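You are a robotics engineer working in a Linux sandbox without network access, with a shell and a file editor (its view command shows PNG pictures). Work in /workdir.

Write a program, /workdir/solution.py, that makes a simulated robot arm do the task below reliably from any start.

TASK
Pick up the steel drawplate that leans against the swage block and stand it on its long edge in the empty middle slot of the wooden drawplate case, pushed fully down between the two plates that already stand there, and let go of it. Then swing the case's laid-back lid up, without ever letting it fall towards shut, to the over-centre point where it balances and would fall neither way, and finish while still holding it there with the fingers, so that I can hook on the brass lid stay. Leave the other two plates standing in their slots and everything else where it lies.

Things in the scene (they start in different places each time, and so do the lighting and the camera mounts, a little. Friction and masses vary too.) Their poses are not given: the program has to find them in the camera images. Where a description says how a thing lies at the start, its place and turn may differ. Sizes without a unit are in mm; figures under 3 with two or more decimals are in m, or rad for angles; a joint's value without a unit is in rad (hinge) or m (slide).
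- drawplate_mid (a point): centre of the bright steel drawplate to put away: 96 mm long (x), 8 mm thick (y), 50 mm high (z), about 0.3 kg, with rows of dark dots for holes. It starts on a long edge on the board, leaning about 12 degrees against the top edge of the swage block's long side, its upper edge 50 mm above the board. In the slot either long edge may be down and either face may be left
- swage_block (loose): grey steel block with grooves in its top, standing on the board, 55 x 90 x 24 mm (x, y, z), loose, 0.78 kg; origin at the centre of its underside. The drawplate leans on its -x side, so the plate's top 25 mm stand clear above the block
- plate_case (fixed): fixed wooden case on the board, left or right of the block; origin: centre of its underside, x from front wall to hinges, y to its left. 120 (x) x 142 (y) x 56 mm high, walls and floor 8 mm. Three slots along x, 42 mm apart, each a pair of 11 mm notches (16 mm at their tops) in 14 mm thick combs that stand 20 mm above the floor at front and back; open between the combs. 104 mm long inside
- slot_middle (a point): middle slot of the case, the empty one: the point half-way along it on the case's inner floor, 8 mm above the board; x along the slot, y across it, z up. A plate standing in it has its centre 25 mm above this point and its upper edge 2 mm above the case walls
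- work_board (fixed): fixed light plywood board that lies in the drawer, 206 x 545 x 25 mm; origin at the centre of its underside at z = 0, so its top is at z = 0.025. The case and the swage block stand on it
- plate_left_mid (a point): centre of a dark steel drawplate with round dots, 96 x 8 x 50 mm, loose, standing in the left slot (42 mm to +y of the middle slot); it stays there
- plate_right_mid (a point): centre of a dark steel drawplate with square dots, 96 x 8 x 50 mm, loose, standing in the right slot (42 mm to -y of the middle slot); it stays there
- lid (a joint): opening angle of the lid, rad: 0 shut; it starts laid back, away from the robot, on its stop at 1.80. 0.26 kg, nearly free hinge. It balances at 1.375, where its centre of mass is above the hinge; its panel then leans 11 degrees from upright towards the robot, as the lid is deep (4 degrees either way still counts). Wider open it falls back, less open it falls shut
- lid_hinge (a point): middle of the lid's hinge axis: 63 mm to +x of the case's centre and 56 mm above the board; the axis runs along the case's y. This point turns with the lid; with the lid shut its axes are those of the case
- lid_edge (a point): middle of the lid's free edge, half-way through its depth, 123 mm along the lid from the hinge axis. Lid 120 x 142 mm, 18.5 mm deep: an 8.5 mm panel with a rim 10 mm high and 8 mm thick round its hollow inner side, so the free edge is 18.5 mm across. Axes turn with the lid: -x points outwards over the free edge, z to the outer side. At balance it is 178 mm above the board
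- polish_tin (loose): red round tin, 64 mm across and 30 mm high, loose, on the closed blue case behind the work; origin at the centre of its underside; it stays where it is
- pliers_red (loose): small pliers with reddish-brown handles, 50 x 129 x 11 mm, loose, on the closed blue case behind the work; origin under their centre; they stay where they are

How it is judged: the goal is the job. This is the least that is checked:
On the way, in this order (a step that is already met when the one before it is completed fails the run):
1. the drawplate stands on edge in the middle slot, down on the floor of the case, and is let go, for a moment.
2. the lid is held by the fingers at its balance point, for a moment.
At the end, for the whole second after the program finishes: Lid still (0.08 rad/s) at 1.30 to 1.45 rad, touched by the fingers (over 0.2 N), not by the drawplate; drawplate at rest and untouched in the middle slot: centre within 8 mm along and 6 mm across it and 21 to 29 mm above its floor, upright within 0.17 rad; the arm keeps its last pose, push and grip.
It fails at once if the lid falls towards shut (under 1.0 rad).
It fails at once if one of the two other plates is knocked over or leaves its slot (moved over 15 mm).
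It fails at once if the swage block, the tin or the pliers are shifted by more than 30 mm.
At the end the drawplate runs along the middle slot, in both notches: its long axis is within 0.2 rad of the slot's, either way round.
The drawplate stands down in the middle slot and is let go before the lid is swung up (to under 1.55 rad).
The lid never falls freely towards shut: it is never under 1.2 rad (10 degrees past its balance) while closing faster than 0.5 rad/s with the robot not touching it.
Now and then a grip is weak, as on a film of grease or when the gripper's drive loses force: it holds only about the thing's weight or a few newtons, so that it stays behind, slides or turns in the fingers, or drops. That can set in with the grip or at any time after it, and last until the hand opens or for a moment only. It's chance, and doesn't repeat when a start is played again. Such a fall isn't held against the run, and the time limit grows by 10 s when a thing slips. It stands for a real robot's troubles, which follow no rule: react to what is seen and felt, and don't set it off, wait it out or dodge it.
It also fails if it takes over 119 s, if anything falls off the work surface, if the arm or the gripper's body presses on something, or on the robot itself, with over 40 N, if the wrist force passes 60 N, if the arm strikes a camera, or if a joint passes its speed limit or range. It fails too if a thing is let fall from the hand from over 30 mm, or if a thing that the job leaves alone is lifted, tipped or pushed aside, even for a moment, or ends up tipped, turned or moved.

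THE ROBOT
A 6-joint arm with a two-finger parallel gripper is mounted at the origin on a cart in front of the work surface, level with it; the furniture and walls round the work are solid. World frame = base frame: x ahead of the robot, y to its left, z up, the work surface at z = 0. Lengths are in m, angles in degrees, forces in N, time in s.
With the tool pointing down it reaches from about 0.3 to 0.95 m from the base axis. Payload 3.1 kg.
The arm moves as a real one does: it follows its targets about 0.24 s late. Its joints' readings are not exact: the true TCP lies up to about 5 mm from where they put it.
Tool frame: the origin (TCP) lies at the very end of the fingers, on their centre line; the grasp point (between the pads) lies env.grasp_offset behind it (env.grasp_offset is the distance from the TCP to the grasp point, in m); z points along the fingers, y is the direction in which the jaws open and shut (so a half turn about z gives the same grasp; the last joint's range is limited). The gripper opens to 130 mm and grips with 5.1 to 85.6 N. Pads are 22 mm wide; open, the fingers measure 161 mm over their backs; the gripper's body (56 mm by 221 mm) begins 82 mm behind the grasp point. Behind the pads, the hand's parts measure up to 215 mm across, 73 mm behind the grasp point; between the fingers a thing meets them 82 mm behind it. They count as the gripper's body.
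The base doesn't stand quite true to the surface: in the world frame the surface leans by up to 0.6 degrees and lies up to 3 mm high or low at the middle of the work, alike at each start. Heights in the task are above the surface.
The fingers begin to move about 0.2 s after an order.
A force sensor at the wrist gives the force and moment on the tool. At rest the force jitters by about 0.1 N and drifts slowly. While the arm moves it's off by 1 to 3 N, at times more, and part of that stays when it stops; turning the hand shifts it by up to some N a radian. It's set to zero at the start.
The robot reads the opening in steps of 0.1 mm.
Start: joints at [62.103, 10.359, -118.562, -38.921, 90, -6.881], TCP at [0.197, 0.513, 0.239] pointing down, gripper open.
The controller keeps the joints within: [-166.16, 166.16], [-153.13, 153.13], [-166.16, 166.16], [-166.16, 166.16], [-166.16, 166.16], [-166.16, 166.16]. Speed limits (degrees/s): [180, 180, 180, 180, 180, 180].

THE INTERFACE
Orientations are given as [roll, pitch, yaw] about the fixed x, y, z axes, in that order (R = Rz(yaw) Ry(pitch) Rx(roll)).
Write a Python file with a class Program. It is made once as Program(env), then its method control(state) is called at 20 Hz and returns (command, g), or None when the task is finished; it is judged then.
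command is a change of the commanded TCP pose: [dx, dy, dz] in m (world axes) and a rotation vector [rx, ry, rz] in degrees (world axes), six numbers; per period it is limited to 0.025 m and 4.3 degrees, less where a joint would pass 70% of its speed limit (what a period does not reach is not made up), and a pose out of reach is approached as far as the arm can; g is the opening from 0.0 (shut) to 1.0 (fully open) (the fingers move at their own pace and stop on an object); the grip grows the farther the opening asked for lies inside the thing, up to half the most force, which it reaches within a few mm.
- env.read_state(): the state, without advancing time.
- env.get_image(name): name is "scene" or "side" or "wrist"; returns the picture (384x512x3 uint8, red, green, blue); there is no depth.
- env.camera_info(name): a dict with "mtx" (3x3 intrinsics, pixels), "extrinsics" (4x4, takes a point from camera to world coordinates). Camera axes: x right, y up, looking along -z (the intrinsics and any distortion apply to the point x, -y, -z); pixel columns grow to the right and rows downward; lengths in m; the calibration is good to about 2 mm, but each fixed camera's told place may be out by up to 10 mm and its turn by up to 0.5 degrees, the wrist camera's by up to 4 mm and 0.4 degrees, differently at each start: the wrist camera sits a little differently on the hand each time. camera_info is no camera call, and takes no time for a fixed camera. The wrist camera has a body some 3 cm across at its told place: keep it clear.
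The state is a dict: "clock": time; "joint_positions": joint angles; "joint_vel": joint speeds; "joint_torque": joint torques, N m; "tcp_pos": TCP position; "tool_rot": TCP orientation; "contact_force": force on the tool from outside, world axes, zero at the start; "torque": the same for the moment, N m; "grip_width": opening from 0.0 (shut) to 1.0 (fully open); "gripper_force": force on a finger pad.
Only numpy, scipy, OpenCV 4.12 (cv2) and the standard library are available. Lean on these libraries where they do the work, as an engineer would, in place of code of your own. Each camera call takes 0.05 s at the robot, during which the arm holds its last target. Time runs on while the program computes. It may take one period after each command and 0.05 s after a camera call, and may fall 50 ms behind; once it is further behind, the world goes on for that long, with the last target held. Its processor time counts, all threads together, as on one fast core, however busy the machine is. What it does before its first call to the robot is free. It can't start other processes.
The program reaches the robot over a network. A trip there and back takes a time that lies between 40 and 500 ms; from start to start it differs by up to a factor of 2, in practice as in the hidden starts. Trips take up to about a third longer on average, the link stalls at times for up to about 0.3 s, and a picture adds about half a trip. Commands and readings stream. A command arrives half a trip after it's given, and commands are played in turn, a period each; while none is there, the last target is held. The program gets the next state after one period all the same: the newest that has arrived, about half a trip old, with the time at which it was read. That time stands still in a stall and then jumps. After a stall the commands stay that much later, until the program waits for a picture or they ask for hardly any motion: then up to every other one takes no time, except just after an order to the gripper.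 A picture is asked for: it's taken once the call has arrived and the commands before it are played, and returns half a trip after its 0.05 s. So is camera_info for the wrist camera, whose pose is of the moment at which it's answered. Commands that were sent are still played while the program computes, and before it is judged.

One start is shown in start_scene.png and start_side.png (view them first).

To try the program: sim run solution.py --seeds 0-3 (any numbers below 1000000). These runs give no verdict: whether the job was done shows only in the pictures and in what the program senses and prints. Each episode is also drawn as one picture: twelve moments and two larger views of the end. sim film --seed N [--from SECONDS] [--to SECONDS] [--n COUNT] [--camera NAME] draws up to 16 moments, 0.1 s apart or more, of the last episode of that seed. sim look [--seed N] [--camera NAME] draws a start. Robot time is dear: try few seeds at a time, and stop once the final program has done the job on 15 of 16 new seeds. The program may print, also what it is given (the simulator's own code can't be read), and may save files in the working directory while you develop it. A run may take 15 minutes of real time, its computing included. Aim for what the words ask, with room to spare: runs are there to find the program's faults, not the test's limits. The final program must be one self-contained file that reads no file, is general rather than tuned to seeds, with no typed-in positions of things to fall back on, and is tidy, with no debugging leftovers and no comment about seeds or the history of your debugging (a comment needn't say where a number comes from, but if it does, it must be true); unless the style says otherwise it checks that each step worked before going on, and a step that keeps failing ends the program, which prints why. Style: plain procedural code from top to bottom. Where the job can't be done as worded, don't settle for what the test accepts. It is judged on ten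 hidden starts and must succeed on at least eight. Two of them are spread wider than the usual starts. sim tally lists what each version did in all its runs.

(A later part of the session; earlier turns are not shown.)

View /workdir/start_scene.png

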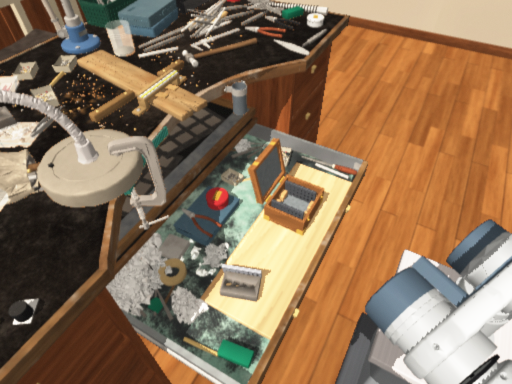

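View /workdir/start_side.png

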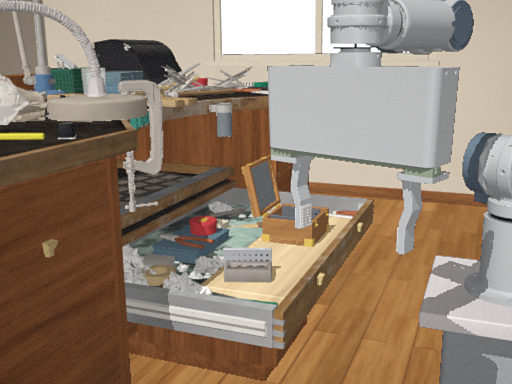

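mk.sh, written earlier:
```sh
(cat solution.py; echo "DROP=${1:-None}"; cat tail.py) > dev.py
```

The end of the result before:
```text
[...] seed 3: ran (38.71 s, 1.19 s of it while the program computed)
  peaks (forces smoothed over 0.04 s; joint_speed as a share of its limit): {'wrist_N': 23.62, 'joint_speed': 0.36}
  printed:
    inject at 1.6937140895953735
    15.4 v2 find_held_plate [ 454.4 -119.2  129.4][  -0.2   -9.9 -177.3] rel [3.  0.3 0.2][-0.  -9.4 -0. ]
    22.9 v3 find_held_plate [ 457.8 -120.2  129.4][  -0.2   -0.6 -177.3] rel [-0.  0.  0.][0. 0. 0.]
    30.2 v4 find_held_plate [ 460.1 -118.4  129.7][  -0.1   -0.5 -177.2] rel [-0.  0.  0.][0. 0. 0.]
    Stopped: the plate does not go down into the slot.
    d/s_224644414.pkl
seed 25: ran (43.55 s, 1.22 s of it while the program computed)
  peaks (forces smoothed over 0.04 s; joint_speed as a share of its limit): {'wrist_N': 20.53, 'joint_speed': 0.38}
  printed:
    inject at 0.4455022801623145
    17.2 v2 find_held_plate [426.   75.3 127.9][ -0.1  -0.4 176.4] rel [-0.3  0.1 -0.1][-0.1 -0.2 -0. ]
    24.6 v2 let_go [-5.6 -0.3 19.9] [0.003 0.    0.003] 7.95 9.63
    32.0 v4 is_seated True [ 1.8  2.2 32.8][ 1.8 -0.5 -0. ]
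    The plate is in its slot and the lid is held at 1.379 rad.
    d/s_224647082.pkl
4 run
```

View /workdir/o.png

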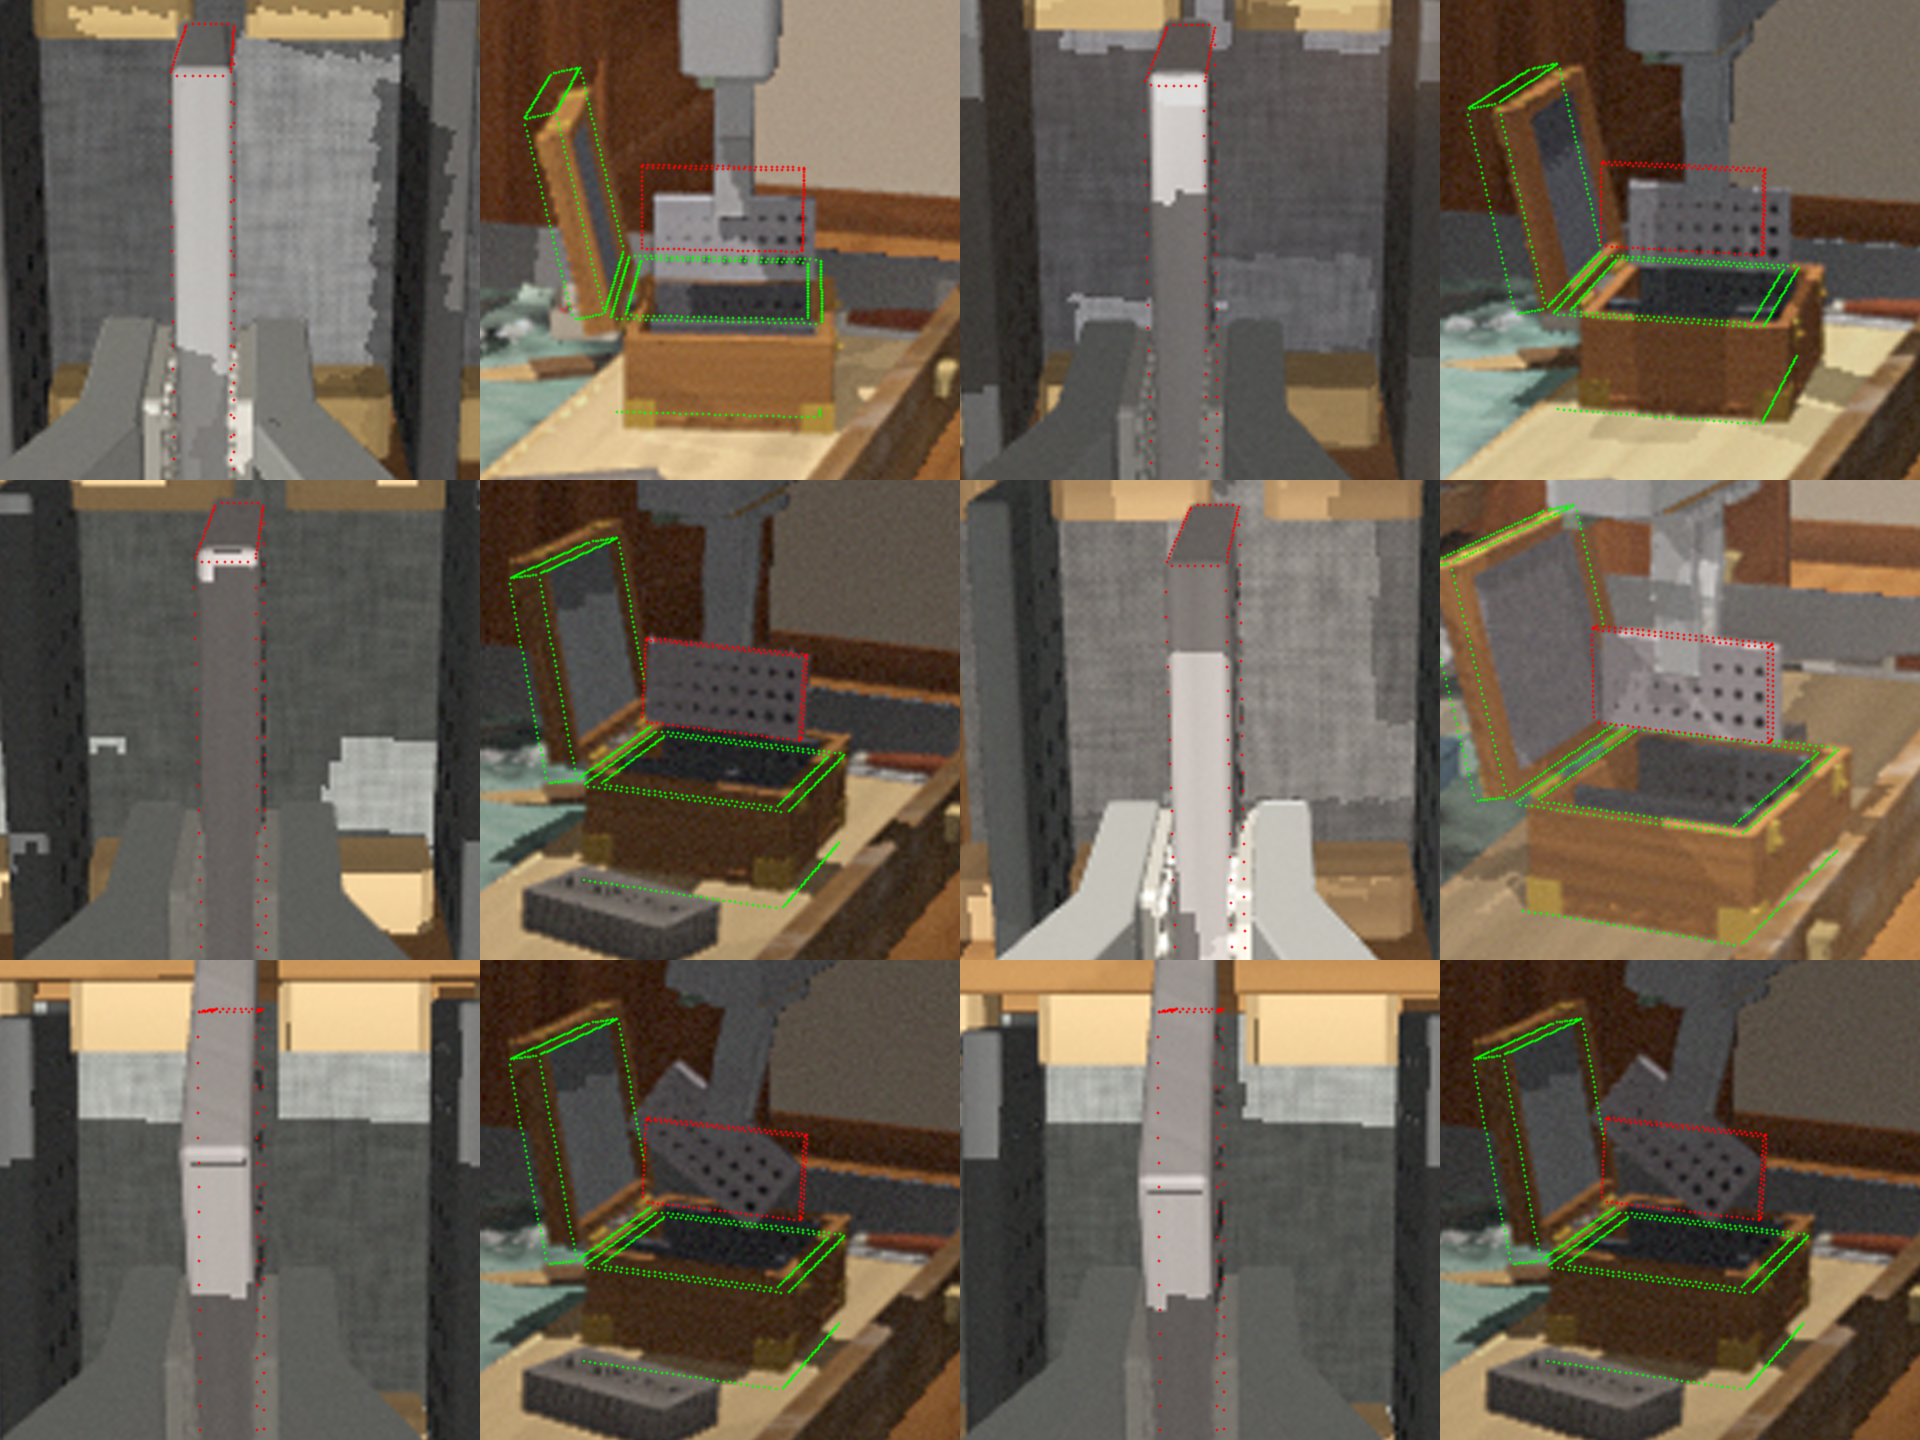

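```bash
cd /workdir && cat solution.py | sed -n 1,480p
```

```bash
cd /workdir && cat solution.py | sed -n '481,$p'
```

```bash
cd /workdir && cat tail.py tail2.py t20.py mk.sh ed.py; ls d/h_*; cat dbg.py | head -60
```

```text
"""Stand the drawplate in the case's middle slot, then swing the lid up and hold it at its balance point.

Things are found by fitting their box models to the edges in the wrist camera's pictures. Poses are
4x4 matrices, lengths are in m and angles in degrees, except where a name or docstring says otherwise.
The robot's steps are generators that yield one command per control period.
"""
import functools
import itertools
from collections import namedtuple
from types import SimpleNamespace

import cv2
import numpy as np
from scipy.spatial.transform import Rotation

MM = 0.001
PERIOD = 0.05
FULL_OPENING = 130 * MM
BOARD_Z = 25 * MM
BOARD_SIZE = np.array([206, 545]) * MM
LID_STOP, BALANCE = 1.80, 1.375  # rad
CARRY_HEIGHT = 80 * MM  # of the carried plate's lowest point above the board
STAND_OFF = 65 * MM  # of the hand from its grasp, for the close look
FIRM_GRIP, LIGHT_GRIP = 5 * MM, 7.7 * MM  # in the light grip the plate slides before a push gets hard
GOOD_MATCH = 0.62  # share of a model's edges (and dots) that the pictures must confirm
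CLOSE_MATCH = 0.5  # the same for a plate whose place is already known
PLATE_ATTEMPTS = 7

View = namedtuple("View", "image mtx camera tool opening")
Model = namedtuple("Model", "points tangents solids")
Grasp = namedtuple("Grasp", "hold width gap cost")  # hold: the tool's pose in the plate's frame; gap: opening to approach with


class Failed(Exception):
    """A step that could not be done."""


# ---------------------------------------------------------------- geometry

def pose(position=(0, 0, 0), angles=(0, 0, 0)):
    T = np.eye(4)
    T[:3, :3] = Rotation.from_euler("xyz", angles, degrees=True).as_matrix()
    T[:3, 3] = position
    return T


def shift(x=0.0, y=0.0, z=0.0):
    T = np.eye(4)
    T[:3, 3] = x, y, z
    return T


def turn(roll=0.0, pitch=0.0, yaw=0.0):
    return pose(angles=(roll, pitch, yaw))


def raised(T, height):
    return shift(z=height) @ T


def apply(T, points):
    return points @ T[:3, :3].T + T[:3, 3]


def difference(T, origin):
    """Shift and rotation vector, in world axes, that take origin to T."""
    return np.r_[T[:3, 3] - origin[:3, 3], Rotation.from_matrix(T[:3, :3] @ origin[:3, :3].T).as_rotvec(degrees=True)]


def box(x, y, z):
    """A solid, given by its limits in mm, as (pose of its centre, half sizes)."""
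    limits = np.array([x, y, z]) * MM
    return shift(*limits.mean(1)), np.abs(limits[:, 1] - limits[:, 0]) / 2


def placed(T, solids):
    return [(T @ centre, half) for centre, half in solids]


def box_edges(solid):
    T, half = solid
    corners = np.array(list(itertools.product((-1, 1), repeat=3)))
    return [apply(T, np.array([a, b]) * half) for a, b in itertools.combinations(corners, 2) if (a != b).sum() == 1]


def box_surface(solid, spacing):
    T, half = solid
    axes = [np.linspace(-1, 1, int(np.ceil(2 * h / spacing)) + 1) for h in half]
    grid = np.stack(np.meshgrid(*axes), -1).reshape(-1, 3)
    return apply(T, grid[np.abs(grid).max(1) == 1] * half)


def outline(x, y, z):
    """The four edges of a level rectangle given in mm."""
    corners = np.array([[x[0], y[0], z], [x[1], y[0], z], [x[1], y[1], z], [x[0], y[1], z]]) * MM
    return [corners[[i - 1, i]] for i in range(4)]


def distance(points, solids):
    """Distance of each point from the nearest solid, negative inside."""
    outside = [np.abs((points - T[:3, 3]) @ T[:3, :3]) - half for T, half in solids]
    return np.min([np.linalg.norm(np.maximum(q, 0), axis=1) + np.minimum(q.max(1), 0) for q in outside], axis=0)


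# ---------------------------------------------------------------- models of the things

def make_model(edges, solids=(), spacing=4 * MM, extra=5):
    """Points along the edges; each edge gets some extra ones so that short edges count too."""
    points, tangents = [], []
    for a, b in edges:
        length = np.linalg.norm(b - a)
        count = extra + round(length / spacing)
        points += list(np.linspace(a, b, count + 2)[1:-1])
        tangents += [(b - a) / length] * count
    return Model(np.array(points), np.array(tangents), list(solids))


def lid_frame(angle):
    return pose((63 * MM, 0, 56 * MM), (0, np.degrees(angle), 0))


def hand_solids(opening):
    """Both fingertips, both finger shanks and the gripper's body, in the tool frame."""
    w = opening / MM / 2
    return ([box((-11, 11), (s * w, s * (w + 10.5)), (-28, 0)) for s in (-1, 1)]
            + [box((-14, 14), (s * w, s * (w + 24)), (-92, -31)) for s in (-1, 1)]
            + [box((-28, 28), (-111, 111), (-205, -88))])


def finger_outline(opening):
    """The fingertips' silhouette as the wrist camera sees it."""
    w = opening / MM / 2
    edges = [((11, w + 4, 0), (11, w + 9.3, 0)), ((11, w + 10.3, -1), (11, w + 10.3, -26)),
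             ((8, w - 0.3, -3.1), (-9, w - 0.3, -3.1)), ((-8.4, w - 0.3, -4), (-8.4, w - 0.3, -26))]
    return make_model([np.array(edge) * [MM, s * MM, MM] for edge in edges for s in (-1, 1)], spacing=2 * MM)


PLATE_BOX = box((-47.7, 47.7), (-3.7, 3.7), (-24.7, 24.7))  # bevelled edges look 0.3 mm smaller
PLATE = make_model(box_edges(PLATE_BOX), [PLATE_BOX])
PLATE_SURFACE = box_surface(PLATE_BOX, 8 * MM)
PLATE_DOTS = np.array([(x, 0, z) for x in np.linspace(-38.9, 38.9, 8) for z in (-13, 0, 13)]) * MM
PLATE_FLIPS = [turn(), turn(roll=180), turn(pitch=180), turn(yaw=180)]
BLOCK_BOX = box((-27.2, 27.2), (-44.7, 44.7), (0, 23.7))
BLOCK = make_model(box_edges(BLOCK_BOX), [BLOCK_BOX])
LID_BOX = box((-123, -3), (-71, 71), (0, 18.5))
LID = make_model(box_edges(LID_BOX), [LID_BOX])
OPEN_LID = placed(lid_frame(LID_STOP), [LID_BOX])
WALLS = ([box((s * 52, s * 60), (-71, 71), (0, 56)) for s in (-1, 1)]
         + [box((-60, 60), (s * 63, s * 71), (0, 56)) for s in (-1, 1)] + [box((-60, 60), (-71, 71), (0, 8))])
COMBS = [box((s * 38, s * 52), (t * 5.5, t * 63), (8, 28)) for s in (-1, 1) for t in (-1, 1)]
SIDE_PLATES = [box((-48, 48), (s * 38, s * 46), (8, 58)) for s in (-1, 1)]
RIM_EDGES = outline((-60, 60), (-71, 71), 56) + outline((-52, 52), (-63, 63), 56)
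RIM = make_model(RIM_EDGES, WALLS + SIDE_PLATES)
CASE = make_model(RIM_EDGES + outline((-60, 60), (-71, 71), 0) + box_edges(OPEN_LID[0]), WALLS + SIDE_PLATES + OPEN_LID)
BOARD = make_model(outline((-103, 103), (-272.5, 272.5), 0), spacing=10 * MM)

LEANING = pose((-31.5 * MM, 0, 25.3 * MM), (12, 0, 90))  # the plate in the block's frame, at the start
SEATED = shift(z=33 * MM)  # the plate in the case's frame, at the end
TOOL_DOWN = turn(roll=180)

# In the frame of the board's top: the board itself, the drawer's front and sides, its clutter, and the bench.
FLOOR = box((-400, 400), (-500, 500), (-100, 0))
FURNITURE = ([box((-135, -108), (-400, 400), (-50, 25)), box((135, 400), (-400, 400), (-50, 55)),
              box((220, 500), (-600, 600), (0, 400))]
             + [box(x, (s * y, s * 700), (-50, z)) for s in (-1, 1)
                for x, y, z in (((-135, 400), 350, 50), ((140, 500), 345, 300), ((180, 500), 295, 300))])


# ---------------------------------------------------------------- seeing

def project(view, points):
    p = (points - view.camera[:3, 3]) @ view.camera[:3, :3] * [1, -1, -1]
    return p[..., :2] / p[..., 2:] * np.diag(view.mtx)[:2] + view.mtx[:2, 2]


def visible(view, points, solids):
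    """Which points lie inside the picture and behind none of the solids."""
    uv = project(view, points)
    seen = np.all((uv > 4) & (uv < np.array(view.image.shape[1::-1]) - 5), axis=1)
    if solids:
        frames = np.array([T for T, _ in solids])
        half = np.array([h for _, h in solids])[:, None] - 0.15 * MM
        start = (points - frames[:, None, :3, 3]) @ frames[:, :3, :3]
        ray = (view.camera[:3, 3] - points) @ frames[:, :3, :3] + 1e-12
        a, b = (-half - start) / ray, (half - start) / ray
        enter, leave = np.minimum(a, b).max(2), np.maximum(a, b).min(2)
        seen &= np.all((enter > leave) | (leave < 0) | (enter > 1), axis=0)
    return seen


def hand_in(view):
    return [] if view.opening is None else placed(view.tool, hand_solids(view.opening))


def match_edges(view, points, tangents, reach):
    """Search up to reach pixels across each edge point: the normals, the found edges' places and
    strengths, and a weight that is low for edges seen end-on."""
    uv = project(view, points)
    along = project(view, points + MM * tangents) - uv
    length = np.linalg.norm(along, axis=1)
    along /= length[:, None]
    normal = along[:, ::-1] * [1, -1]
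    offsets = np.arange(-reach - 1, reach + 1.01, 0.25)
    across = uv[:, None] + offsets[:, None] * normal[:, None]
    profile = np.mean([cv2.remap(view.image, (across + k * along[:, None]).astype(np.float32), None, cv2.INTER_LINEAR)
                       for k in (-1, 0, 1)], axis=0)
    before, after, offsets = profile[:, :-6], profile[:, 6:], offsets[3:-3]
    slope = np.linalg.norm(after - before, axis=2)
    contrast = slope / (np.linalg.norm(after + before, axis=2) / 2 + 30)
    peak = np.zeros(slope.shape, bool)
    peak[:, 1:-1] = (slope[:, 1:-1] >= slope[:, :-2]) & (slope[:, 1:-1] > slope[:, 2:])
    strength = peak * contrast ** 2 / (contrast ** 2 + 0.07 ** 2)
    best = np.argmax(strength * np.exp(-0.5 * (offsets / reach) ** 2), axis=1)
    return normal, uv + offsets[best, None] * normal, strength[np.arange(len(uv)), best], np.minimum(length / np.percentile(length, 80), 1)


def fit(model, start, views, freedom, others=(), reaches=(4, 3, 2, 1.5)):
    """Pull the model's edges onto the pictures' edges. freedom says how far (mm, degrees) it may stray from
    start, in its own axes. Returns the pose and the share of its visible edges that the pictures confirm."""
    scale = np.r_[np.full(3, MM), np.radians(np.ones(3))] * freedom
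    hidden_by = [list(others) + hand_in(view) for view in views]

    def pose_at(x):
        step = shift(*(x * scale)[:3])
        step[:3, :3] = cv2.Rodrigues((x * scale)[3:])[0]
        return start @ step

    def misses(x):
        T = pose_at(x)
        return np.concatenate([((project(view, apply(T, p)) - at) * n).sum(1) for view, p, n, at, _, _ in matches])

    x = np.zeros(6)
    for reach in reaches:
        T, matches = pose_at(x), []
        points, tangents = apply(T, model.points), model.tangents @ T[:3, :3].T
        for view, solids in zip(views, hidden_by):
            seen = visible(view, points, placed(T, model.solids) + solids)
            if seen.sum() >= 12:
                matches.append((view, model.points[seen], *match_edges(view, points[seen], tangents[seen], reach)))
        if not matches:
            return start, 0.0
        strength, share = (np.concatenate([match[k] for match in matches]) for k in (4, 5))
        miss = misses(x)
        jacobian = np.array([(misses(x + 0.01 * e) - miss) / 0.01 for e in np.eye(6)]).T
        for _ in range(3):
            weight = np.sqrt(strength * share) / (1 + (miss / (0.6 * reach)) ** 2) / 3
            step = np.linalg.lstsq(np.vstack([jacobian * weight[:, None], np.eye(6)]), np.r_[miss * weight, x], rcond=None)[0]
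            x, miss = x - step, miss - jacobian @ step
    return pose_at(x), float(np.average(strength * np.exp(-0.5 * (misses(x) / 0.8) ** 2), weights=share))


def best_fit(model, starts, *args, **options):
    return max((fit(model, start, *args, **options) for start in starts), key=lambda result: result[1])


def plan_view(view, xs, ys, z):
    """The picture redrawn on a level grid at height z; rows run along x, columns along y."""
    corners = np.array([[0, 0], [0, 1], [1, 1], [1, 0]]) * [len(xs) - 1, len(ys) - 1]
    uv = project(view, np.array([[xs[i], ys[j], z] for i, j in corners]))
    H = cv2.getPerspectiveTransform(corners[:, ::-1].astype(np.float32), uv.astype(np.float32))
    return cv2.warpPerspective(view.image, H, (len(ys), len(xs)), flags=cv2.INTER_LINEAR | cv2.WARP_INVERSE_MAP)


def plywood_map(image):
    """From 0 to 1: yellower than the grey things and than the orange woods, whatever the light's tint."""
    hue, saturation, value = cv2.split(cv2.cvtColor(image, cv2.COLOR_RGB2HSV))
    orange = (hue > 12) & (hue < 38) & (saturation > 0.55) & (value > 70)
    yellow = (hue > np.median(hue[orange]) + 4) & (hue < 75) & (saturation < np.median(saturation[orange]) - 0.07)
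    return yellow * np.clip((image[..., 1] - image[..., 2] - 22) / 22, 0, 1)


def wood_mask(image):
    hue, saturation, _ = cv2.split(cv2.cvtColor(image, cv2.COLOR_RGB2HSV))
    return (hue > 12) & (hue < 35) & (saturation > 0.45)


def steel_mask(image):
    """What is as grey as the gripper's body, which fills the bottom of the wrist camera's picture."""
    body = image[-40:].mean((0, 1))
    red, green, blue = cv2.split(image * (body[1] / body))
    return (green - blue < 0.13 * (green + 10)) & (np.abs(red - green) < 0.15 * (green + 10))


def dot_map(image):
    """From 0 to 1: how much each place looks like a dark dot on bright steel."""
    shade = np.log(image.mean(2) + 10)
    lines = (np.ones((1, 9)), np.ones((9, 1)), np.eye(9), np.eye(9)[::-1])
    darker = np.min([cv2.morphologyEx(shade, cv2.MORPH_BLACKHAT, line.astype(np.uint8)) for line in lines], axis=0)
    bright = cv2.medianBlur(image.mean(2), 5) > 0.22 * np.percentile(image, 95)
    on_steel = cv2.blur((steel_mask(image) & bright).astype(np.float32), (9, 9)) > 0.55
    return cv2.dilate(np.clip((darker - 0.1) / 0.25, 0, 1) * on_steel, np.ones((3, 3), np.uint8))


def dot_match(plate, views, others):
    """Share of the plate's visible dots that are darker than the steel on both sides of them."""
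    confirmed = []
    for view in views:
        eye = apply(np.linalg.inv(plate), view.camera[:3, 3])
        dots = PLATE_DOTS + [0, 4 * MM * np.sign(eye[1]), 0]
        dots = dots[visible(view, apply(plate, dots), list(others) + hand_in(view))]
        if abs(eye[1]) > 0.13 * np.linalg.norm(eye) and len(dots):
            spots = apply(plate, dots[:, None] + np.outer([-5.5, -1, 0, 1, 5.5], [MM, 0, 0]))
            grey = cv2.remap(view.image, project(view, spots).astype(np.float32), None, cv2.INTER_LINEAR).mean(2) + 10
            confirmed += list(np.clip((0.95 - grey[:, 1:4].min(1) / grey[:, [0, 4]].min(1)) / 0.15, 0, 1))
    return sum(confirmed) / max(len(confirmed), 12)


def search(views, shapes, centre, span, cell, cue, keep, solids=()):
    """Slide each shape through the space centre +- span, outside the solids, and return the best poses.
    A shape is (orientation, model of its upper edges, points at which the map cue(image) should be high)."""
    cells = [(np.round(apply(T, model.points) / cell).astype(int), np.round(apply(T, spots) / cell).astype(int))
             for T, model, spots in shapes]
    every = np.vstack([np.vstack(pair) for pair in cells] + [np.zeros(3, int)])
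    low, reach = every.min(0), np.round(np.asarray(span) / cell).astype(int)
    xs, ys, zs = (c + cell * np.arange(a - n, b + n + 1) for c, a, b, n in zip(centre, low, every.max(0), reach))

    # For each cell of the space: its edge's direction (cosine and sine of twice the angle) and the cue.
    volume = np.zeros((3, len(zs), len(xs), len(ys)), np.float32)
    layered = [view._replace(image=np.dstack([view.image, cue(view.image)]).astype(np.float32)) for view in views]
    for view, (k, z) in itertools.product(layered, enumerate(zs)):
        plan = plan_view(view, xs, ys, z)
        shade = np.log(plan[..., :3] + 20)
        gx, gy = cv2.Sobel(shade, -1, 0, 1, scale=1 / 8), cv2.Sobel(shade, -1, 1, 0, scale=1 / 8)
        xx, yy, xy = (np.einsum("ijk,ijk->ij", a, b) for a, b in ((gx, gx), (gy, gy), (gx, gy)))
        norm = xx + yy + 0.1 ** 2
        volume[:, k] += [(yy - xx) / norm, -2 * xy / norm, plan[..., 3]]
    cosine, sine, cue_value = volume.reshape(3, -1) * 100 / len(views)
    if solids:
        grid = np.stack(np.meshgrid(zs, xs, ys, indexing="ij"), -1).reshape(-1, 3)[:, [1, 2, 0]].astype(np.float32)
        cue_value[distance(grid, solids) < -MM] = -200
    directions = [(cosine * np.cos(a) + sine * np.sin(a)).astype(np.int16) for a in np.radians(np.arange(0, 360, 15))]
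    cue_value = cue_value.astype(np.int16)

    # With the space flattened, moving a shape's point through it is one contiguous slice.
    strides = np.array([len(ys), 1, len(xs) * len(ys)])
    offsets = np.stack(np.meshgrid(*(np.arange(2 * n + 1) for n in reach), indexing="ij"), -1).reshape(-1, 3)
    index = offsets @ strides
    length, found = index.max() + 1, []
    for (T, model, _), (edge_cells, cue_cells) in zip(shapes, cells):
        tangents = model.tangents @ T[:3, :3].T
        bins = np.round(2 * np.degrees(np.arctan2(tangents[:, 1], tangents[:, 0])) / 15).astype(int) % 24
        edge_sum, cue_sum = np.zeros((2, length), np.int16)
        for at, direction in zip((edge_cells - low) @ strides, bins):
            edge_sum += directions[direction][at:at + length]
        for at in (cue_cells - low) @ strides:
            cue_sum += cue_value[at:at + length]
        score = edge_sum[index] + cue_sum[index] * np.float32(0.7 * len(edge_cells) / len(cue_cells))
        best = score.argmax()
        found.append((score[best] / len(edge_cells), shift(*(centre + (offsets[best] - reach) * cell)) @ T))
    return [T for _, T in sorted(found, key=lambda result: -result[0])[:keep]]


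def find_board(view):
    """Rough pose of the board's top: the place in front of the robot with most plywood."""
    cell = 4 * MM
    xs, ys = np.arange(0.2, 0.7, cell), np.arange(-0.6, 0.6, cell)
    plywood = plywood_map(plan_view(view, xs, ys, BOARD_Z))
    cover = cv2.blur(plywood, tuple(np.round(BOARD_SIZE[::-1] / cell).astype(int)), borderType=cv2.BORDER_CONSTANT)
    if cover.max() < 0.12:
        raise Failed("the board is not in view")
    rows, columns = np.nonzero(cover > 0.97 * cover.max())
    return shift(xs[rows].mean(), ys[columns].mean(), BOARD_Z)


def mount_error(view):
    """Where the grey fingers appear, in the tool frame, if the wrist camera's told place is believed."""
    red, blue = view.image[..., 0], view.image[..., 2]
    warmth = 500 * np.clip((red - blue) / (red + blue + 10) - 0.06, 0, 0.3)
    starts = [view.tool @ shift(x * MM, y * MM) for x in (-5, -2.5, 0, 2.5, 5) for y in (-4, 0, 4)]
    T, match = best_fit(finger_outline(view.opening), starts, [view._replace(image=np.dstack([warmth] * 3), opening=None)],
                        (8, 8, 8, 0.01, 0.01, 0.5), reaches=(6, 4, 3, 2, 2))
    return np.linalg.inv(view.tool) @ T, match


def find_case(view, board):
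    tops = RIM_EDGES + outline((-48, 48), (38, 46), 56) + outline((-48, 48), (-46, -38), 56)
    edges = make_model(tops, spacing=12 * MM, extra=1)
    wood = make_model(outline((-56, 56), (-67, 67), 56), spacing=20 * MM, extra=0).points
    down = shift(z=-56 * MM)
    shapes = [(turn(yaw=yaw) @ down, edges, wood) for yaw in range(-60, 61, 3)]
    guesses = search([view], shapes, board[:3, 3] + [0, 0, 56 * MM], (0.08, 0.26, 0), 2 * MM, wood_mask, 5)
    return best_fit(CASE, guesses, [view], (15, 15, 6, 1, 1, 8), reaches=(4, 3, 2, 1.5, 1.5))


def find_block(view, scene):
    """The swage block, recognised together with the plate that leans on it."""
    tops = outline((-27.5, 27.5), (-45, 45), 24)[1:] + outline((-30.2, -22.4), (-48, 48), 50)
    edges = make_model(tops, spacing=8 * MM, extra=1)
    steel = np.array([(x, y, z) for y in range(-40, 41, 20) for x, z in ((-26, 50), (-15, 24), (22, 24))]) * MM
    shapes = [(turn(yaw=yaw), edges, steel) for yaw in range(0, 360, 4)]
    case_hull = cv2.convexHull(project(view, apply(scene.case, CASE.points)).astype(np.int32))
    without_case = view._replace(image=cv2.fillConvexPoly(view.image.copy(), case_hull, (200, 180, 120)))
    guesses = search([without_case], shapes, scene.board[:3, 3], (0.1, 0.27, 0), 2 * MM, steel_mask, 8)
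    solids = [BLOCK_BOX, (LEANING, PLATE_BOX[1])]
    pair = make_model([edge for solid in solids for edge in box_edges(solid)], solids, extra=1)
    rough = [fit(pair, T @ shift(x * MM), [view], (10, 10, 1, 0.3, 0.3, 8), reaches=(4, 2)) for T in guesses for x in (0, -8, 8)]
    results = []
    for guess, _ in sorted(rough, key=lambda result: -result[1])[:2]:
        plates = [guess @ LEANING @ shift(x * MM) for x in range(-12, 13, 4)]
        plate, plate_match = best_fit(PLATE, plates, [view], (10, 10, 1, 2, 0.3, 8), placed(guess, BLOCK.solids))
        blocks = [guess @ shift(y=y * MM) for y in range(-12, 13, 4)]
        block, block_match = best_fit(BLOCK, blocks, [view], (10, 10, 1, 0.3, 0.3, 8), placed(plate, PLATE.solids))
        results.append((block, plate, (plate_match + block_match) / 2))
    return max(results, key=lambda result: result[2])


def things_on_board(scene):
    """The solids on the board, other than the plate."""
    return placed(scene.case, CASE.solids + COMBS) + placed(scene.block, BLOCK.solids)


def supports(scene):
    return things_on_board(scene) + placed(scene.board, [FLOOR])


@functools.cache
def fallen_plate_shapes():
    """Search shapes for a plate that may lie any way."""
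    shapes = []
    for pitch, roll in itertools.product(range(-60, 91, 15), range(0, 180, 15)):
        up = turn(roll, pitch)[2, :3]
        half = PLATE_BOX[1]
        upper = [(axis, np.sign(up[axis]) * half[axis]) for axis in range(3) if abs(up[axis]) > 0.3]
        edges = [e for e in box_edges(PLATE_BOX) if any(np.allclose(e[:, axis], level) for axis, level in upper)]
        model = make_model(edges, spacing=14 * MM, extra=1)
        dots = PLATE_DOTS + [0, 4 * MM * np.clip(2 * up[1], -1, 1), 0]
        shapes += [(turn(roll, pitch, yaw), model, dots) for yaw in np.arange(0, 180, 7.5)]
    return shapes


def plausible(plate, scene):
    """Whether a plate in this pose rests on something, passes through nothing fixed, and is not one of the
    other two plates (which may have been pushed a little aside)."""
    surface = apply(plate, PLATE_SURFACE)
    firm = placed(scene.case, WALLS + COMBS + OPEN_LID) + placed(scene.block, BLOCK.solids) + placed(scene.board, [FLOOR])
    return (distance(surface, supports(scene)).min() < 5 * MM and distance(surface, firm).min() > -3.5 * MM
            and all(np.linalg.norm((plate - T)[:3, 3]) > 12 * MM for T, _ in placed(scene.case, SIDE_PLATES)))


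def fit_loose_plate(start, views, others, reaches=(4, 3, 2, 1.5)):
    """Fit the plate in all six freedoms; its match counts its edges and its dots."""
    plate, edges = fit(PLATE, start, views, (10, 10, 10, 15, 15, 15), others, reaches)
    return plate, (edges + dot_match(plate, views, others)) / 2


def most_dotted_place(views, scene):
    """Where on the board the views show most dots."""
    cell = 3 * MM
    xs, ys = (np.arange(c - size / 2, c + size / 2, cell) for c, size in zip(scene.board[:2, 3], BOARD_SIZE))
    dots = []
    for view in views:
        hull = cv2.convexHull(project(view, apply(scene.board, BOARD.points)).astype(np.int32))
        on_board = cv2.fillConvexPoly(np.zeros(view.image.shape[:2], np.float32), hull, 1)
        dots.append(view._replace(image=dot_map(view.image) * on_board))
    layers = [sum(plan_view(view, xs, ys, scene.board[2, 3] + z) for view in dots) for z in np.arange(8, 70, 10) * MM]
    density = np.max([cv2.GaussianBlur(layer, (0, 0), 25 * MM / cell, borderType=cv2.BORDER_CONSTANT) for layer in layers], axis=0)
    i, j = np.unravel_index(density.argmax(), density.shape)
    return np.array([xs[i], ys[j]])


def find_fallen_plate(views, scene, near):
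    """Pose and match of the plate, lying any way within a few cm of the place near."""
    others = things_on_board(scene)
    centre = np.r_[near[:2], scene.board[2, 3] + 42 * MM]
    guesses = search(views, fallen_plate_shapes(), centre, (0.045, 0.045, 0.039), 3 * MM, dot_map, 40, supports(scene))
    rough = sorted((fit_loose_plate(T, views, others, (4, 2.5)) for T in guesses), key=lambda result: -result[1])
    fine = [fit_loose_plate(T @ shift(x * MM), views, others) for T, _ in rough[:6] for x in (0, -6, 6)]
    return max((result for result in fine if plausible(result[0], scene)), key=lambda result: result[1], default=(None, 0.0))


def find_held_plate(view, hold):
    """The plate's pose in the fingers: as it was gripped, unless the picture shows that it has slid or turned."""
    expected = view.tool @ np.linalg.inv(hold)
    freedom = (2, 1, 2, 0.5, 2, 0.5)
    plate, match = fit(PLATE, expected, [view], freedom, reaches=(3, 2, 1.5))
    if match < 0.8:
        pads = view.tool @ shift(z=-8 * MM)
        moves = [shift(x * MM) for x in (-9, -6, -3, 3, 6, 9)]
        moves += [shift(z=slide * MM) @ turn(pitch=pitch) for slide in (0, 6, 12) for pitch in (-30, -22, -15, -9, -4, 0, 4, 9, 15, 22, 30)]
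        starts = [pads @ move @ np.linalg.inv(pads) @ expected for move in moves]
```

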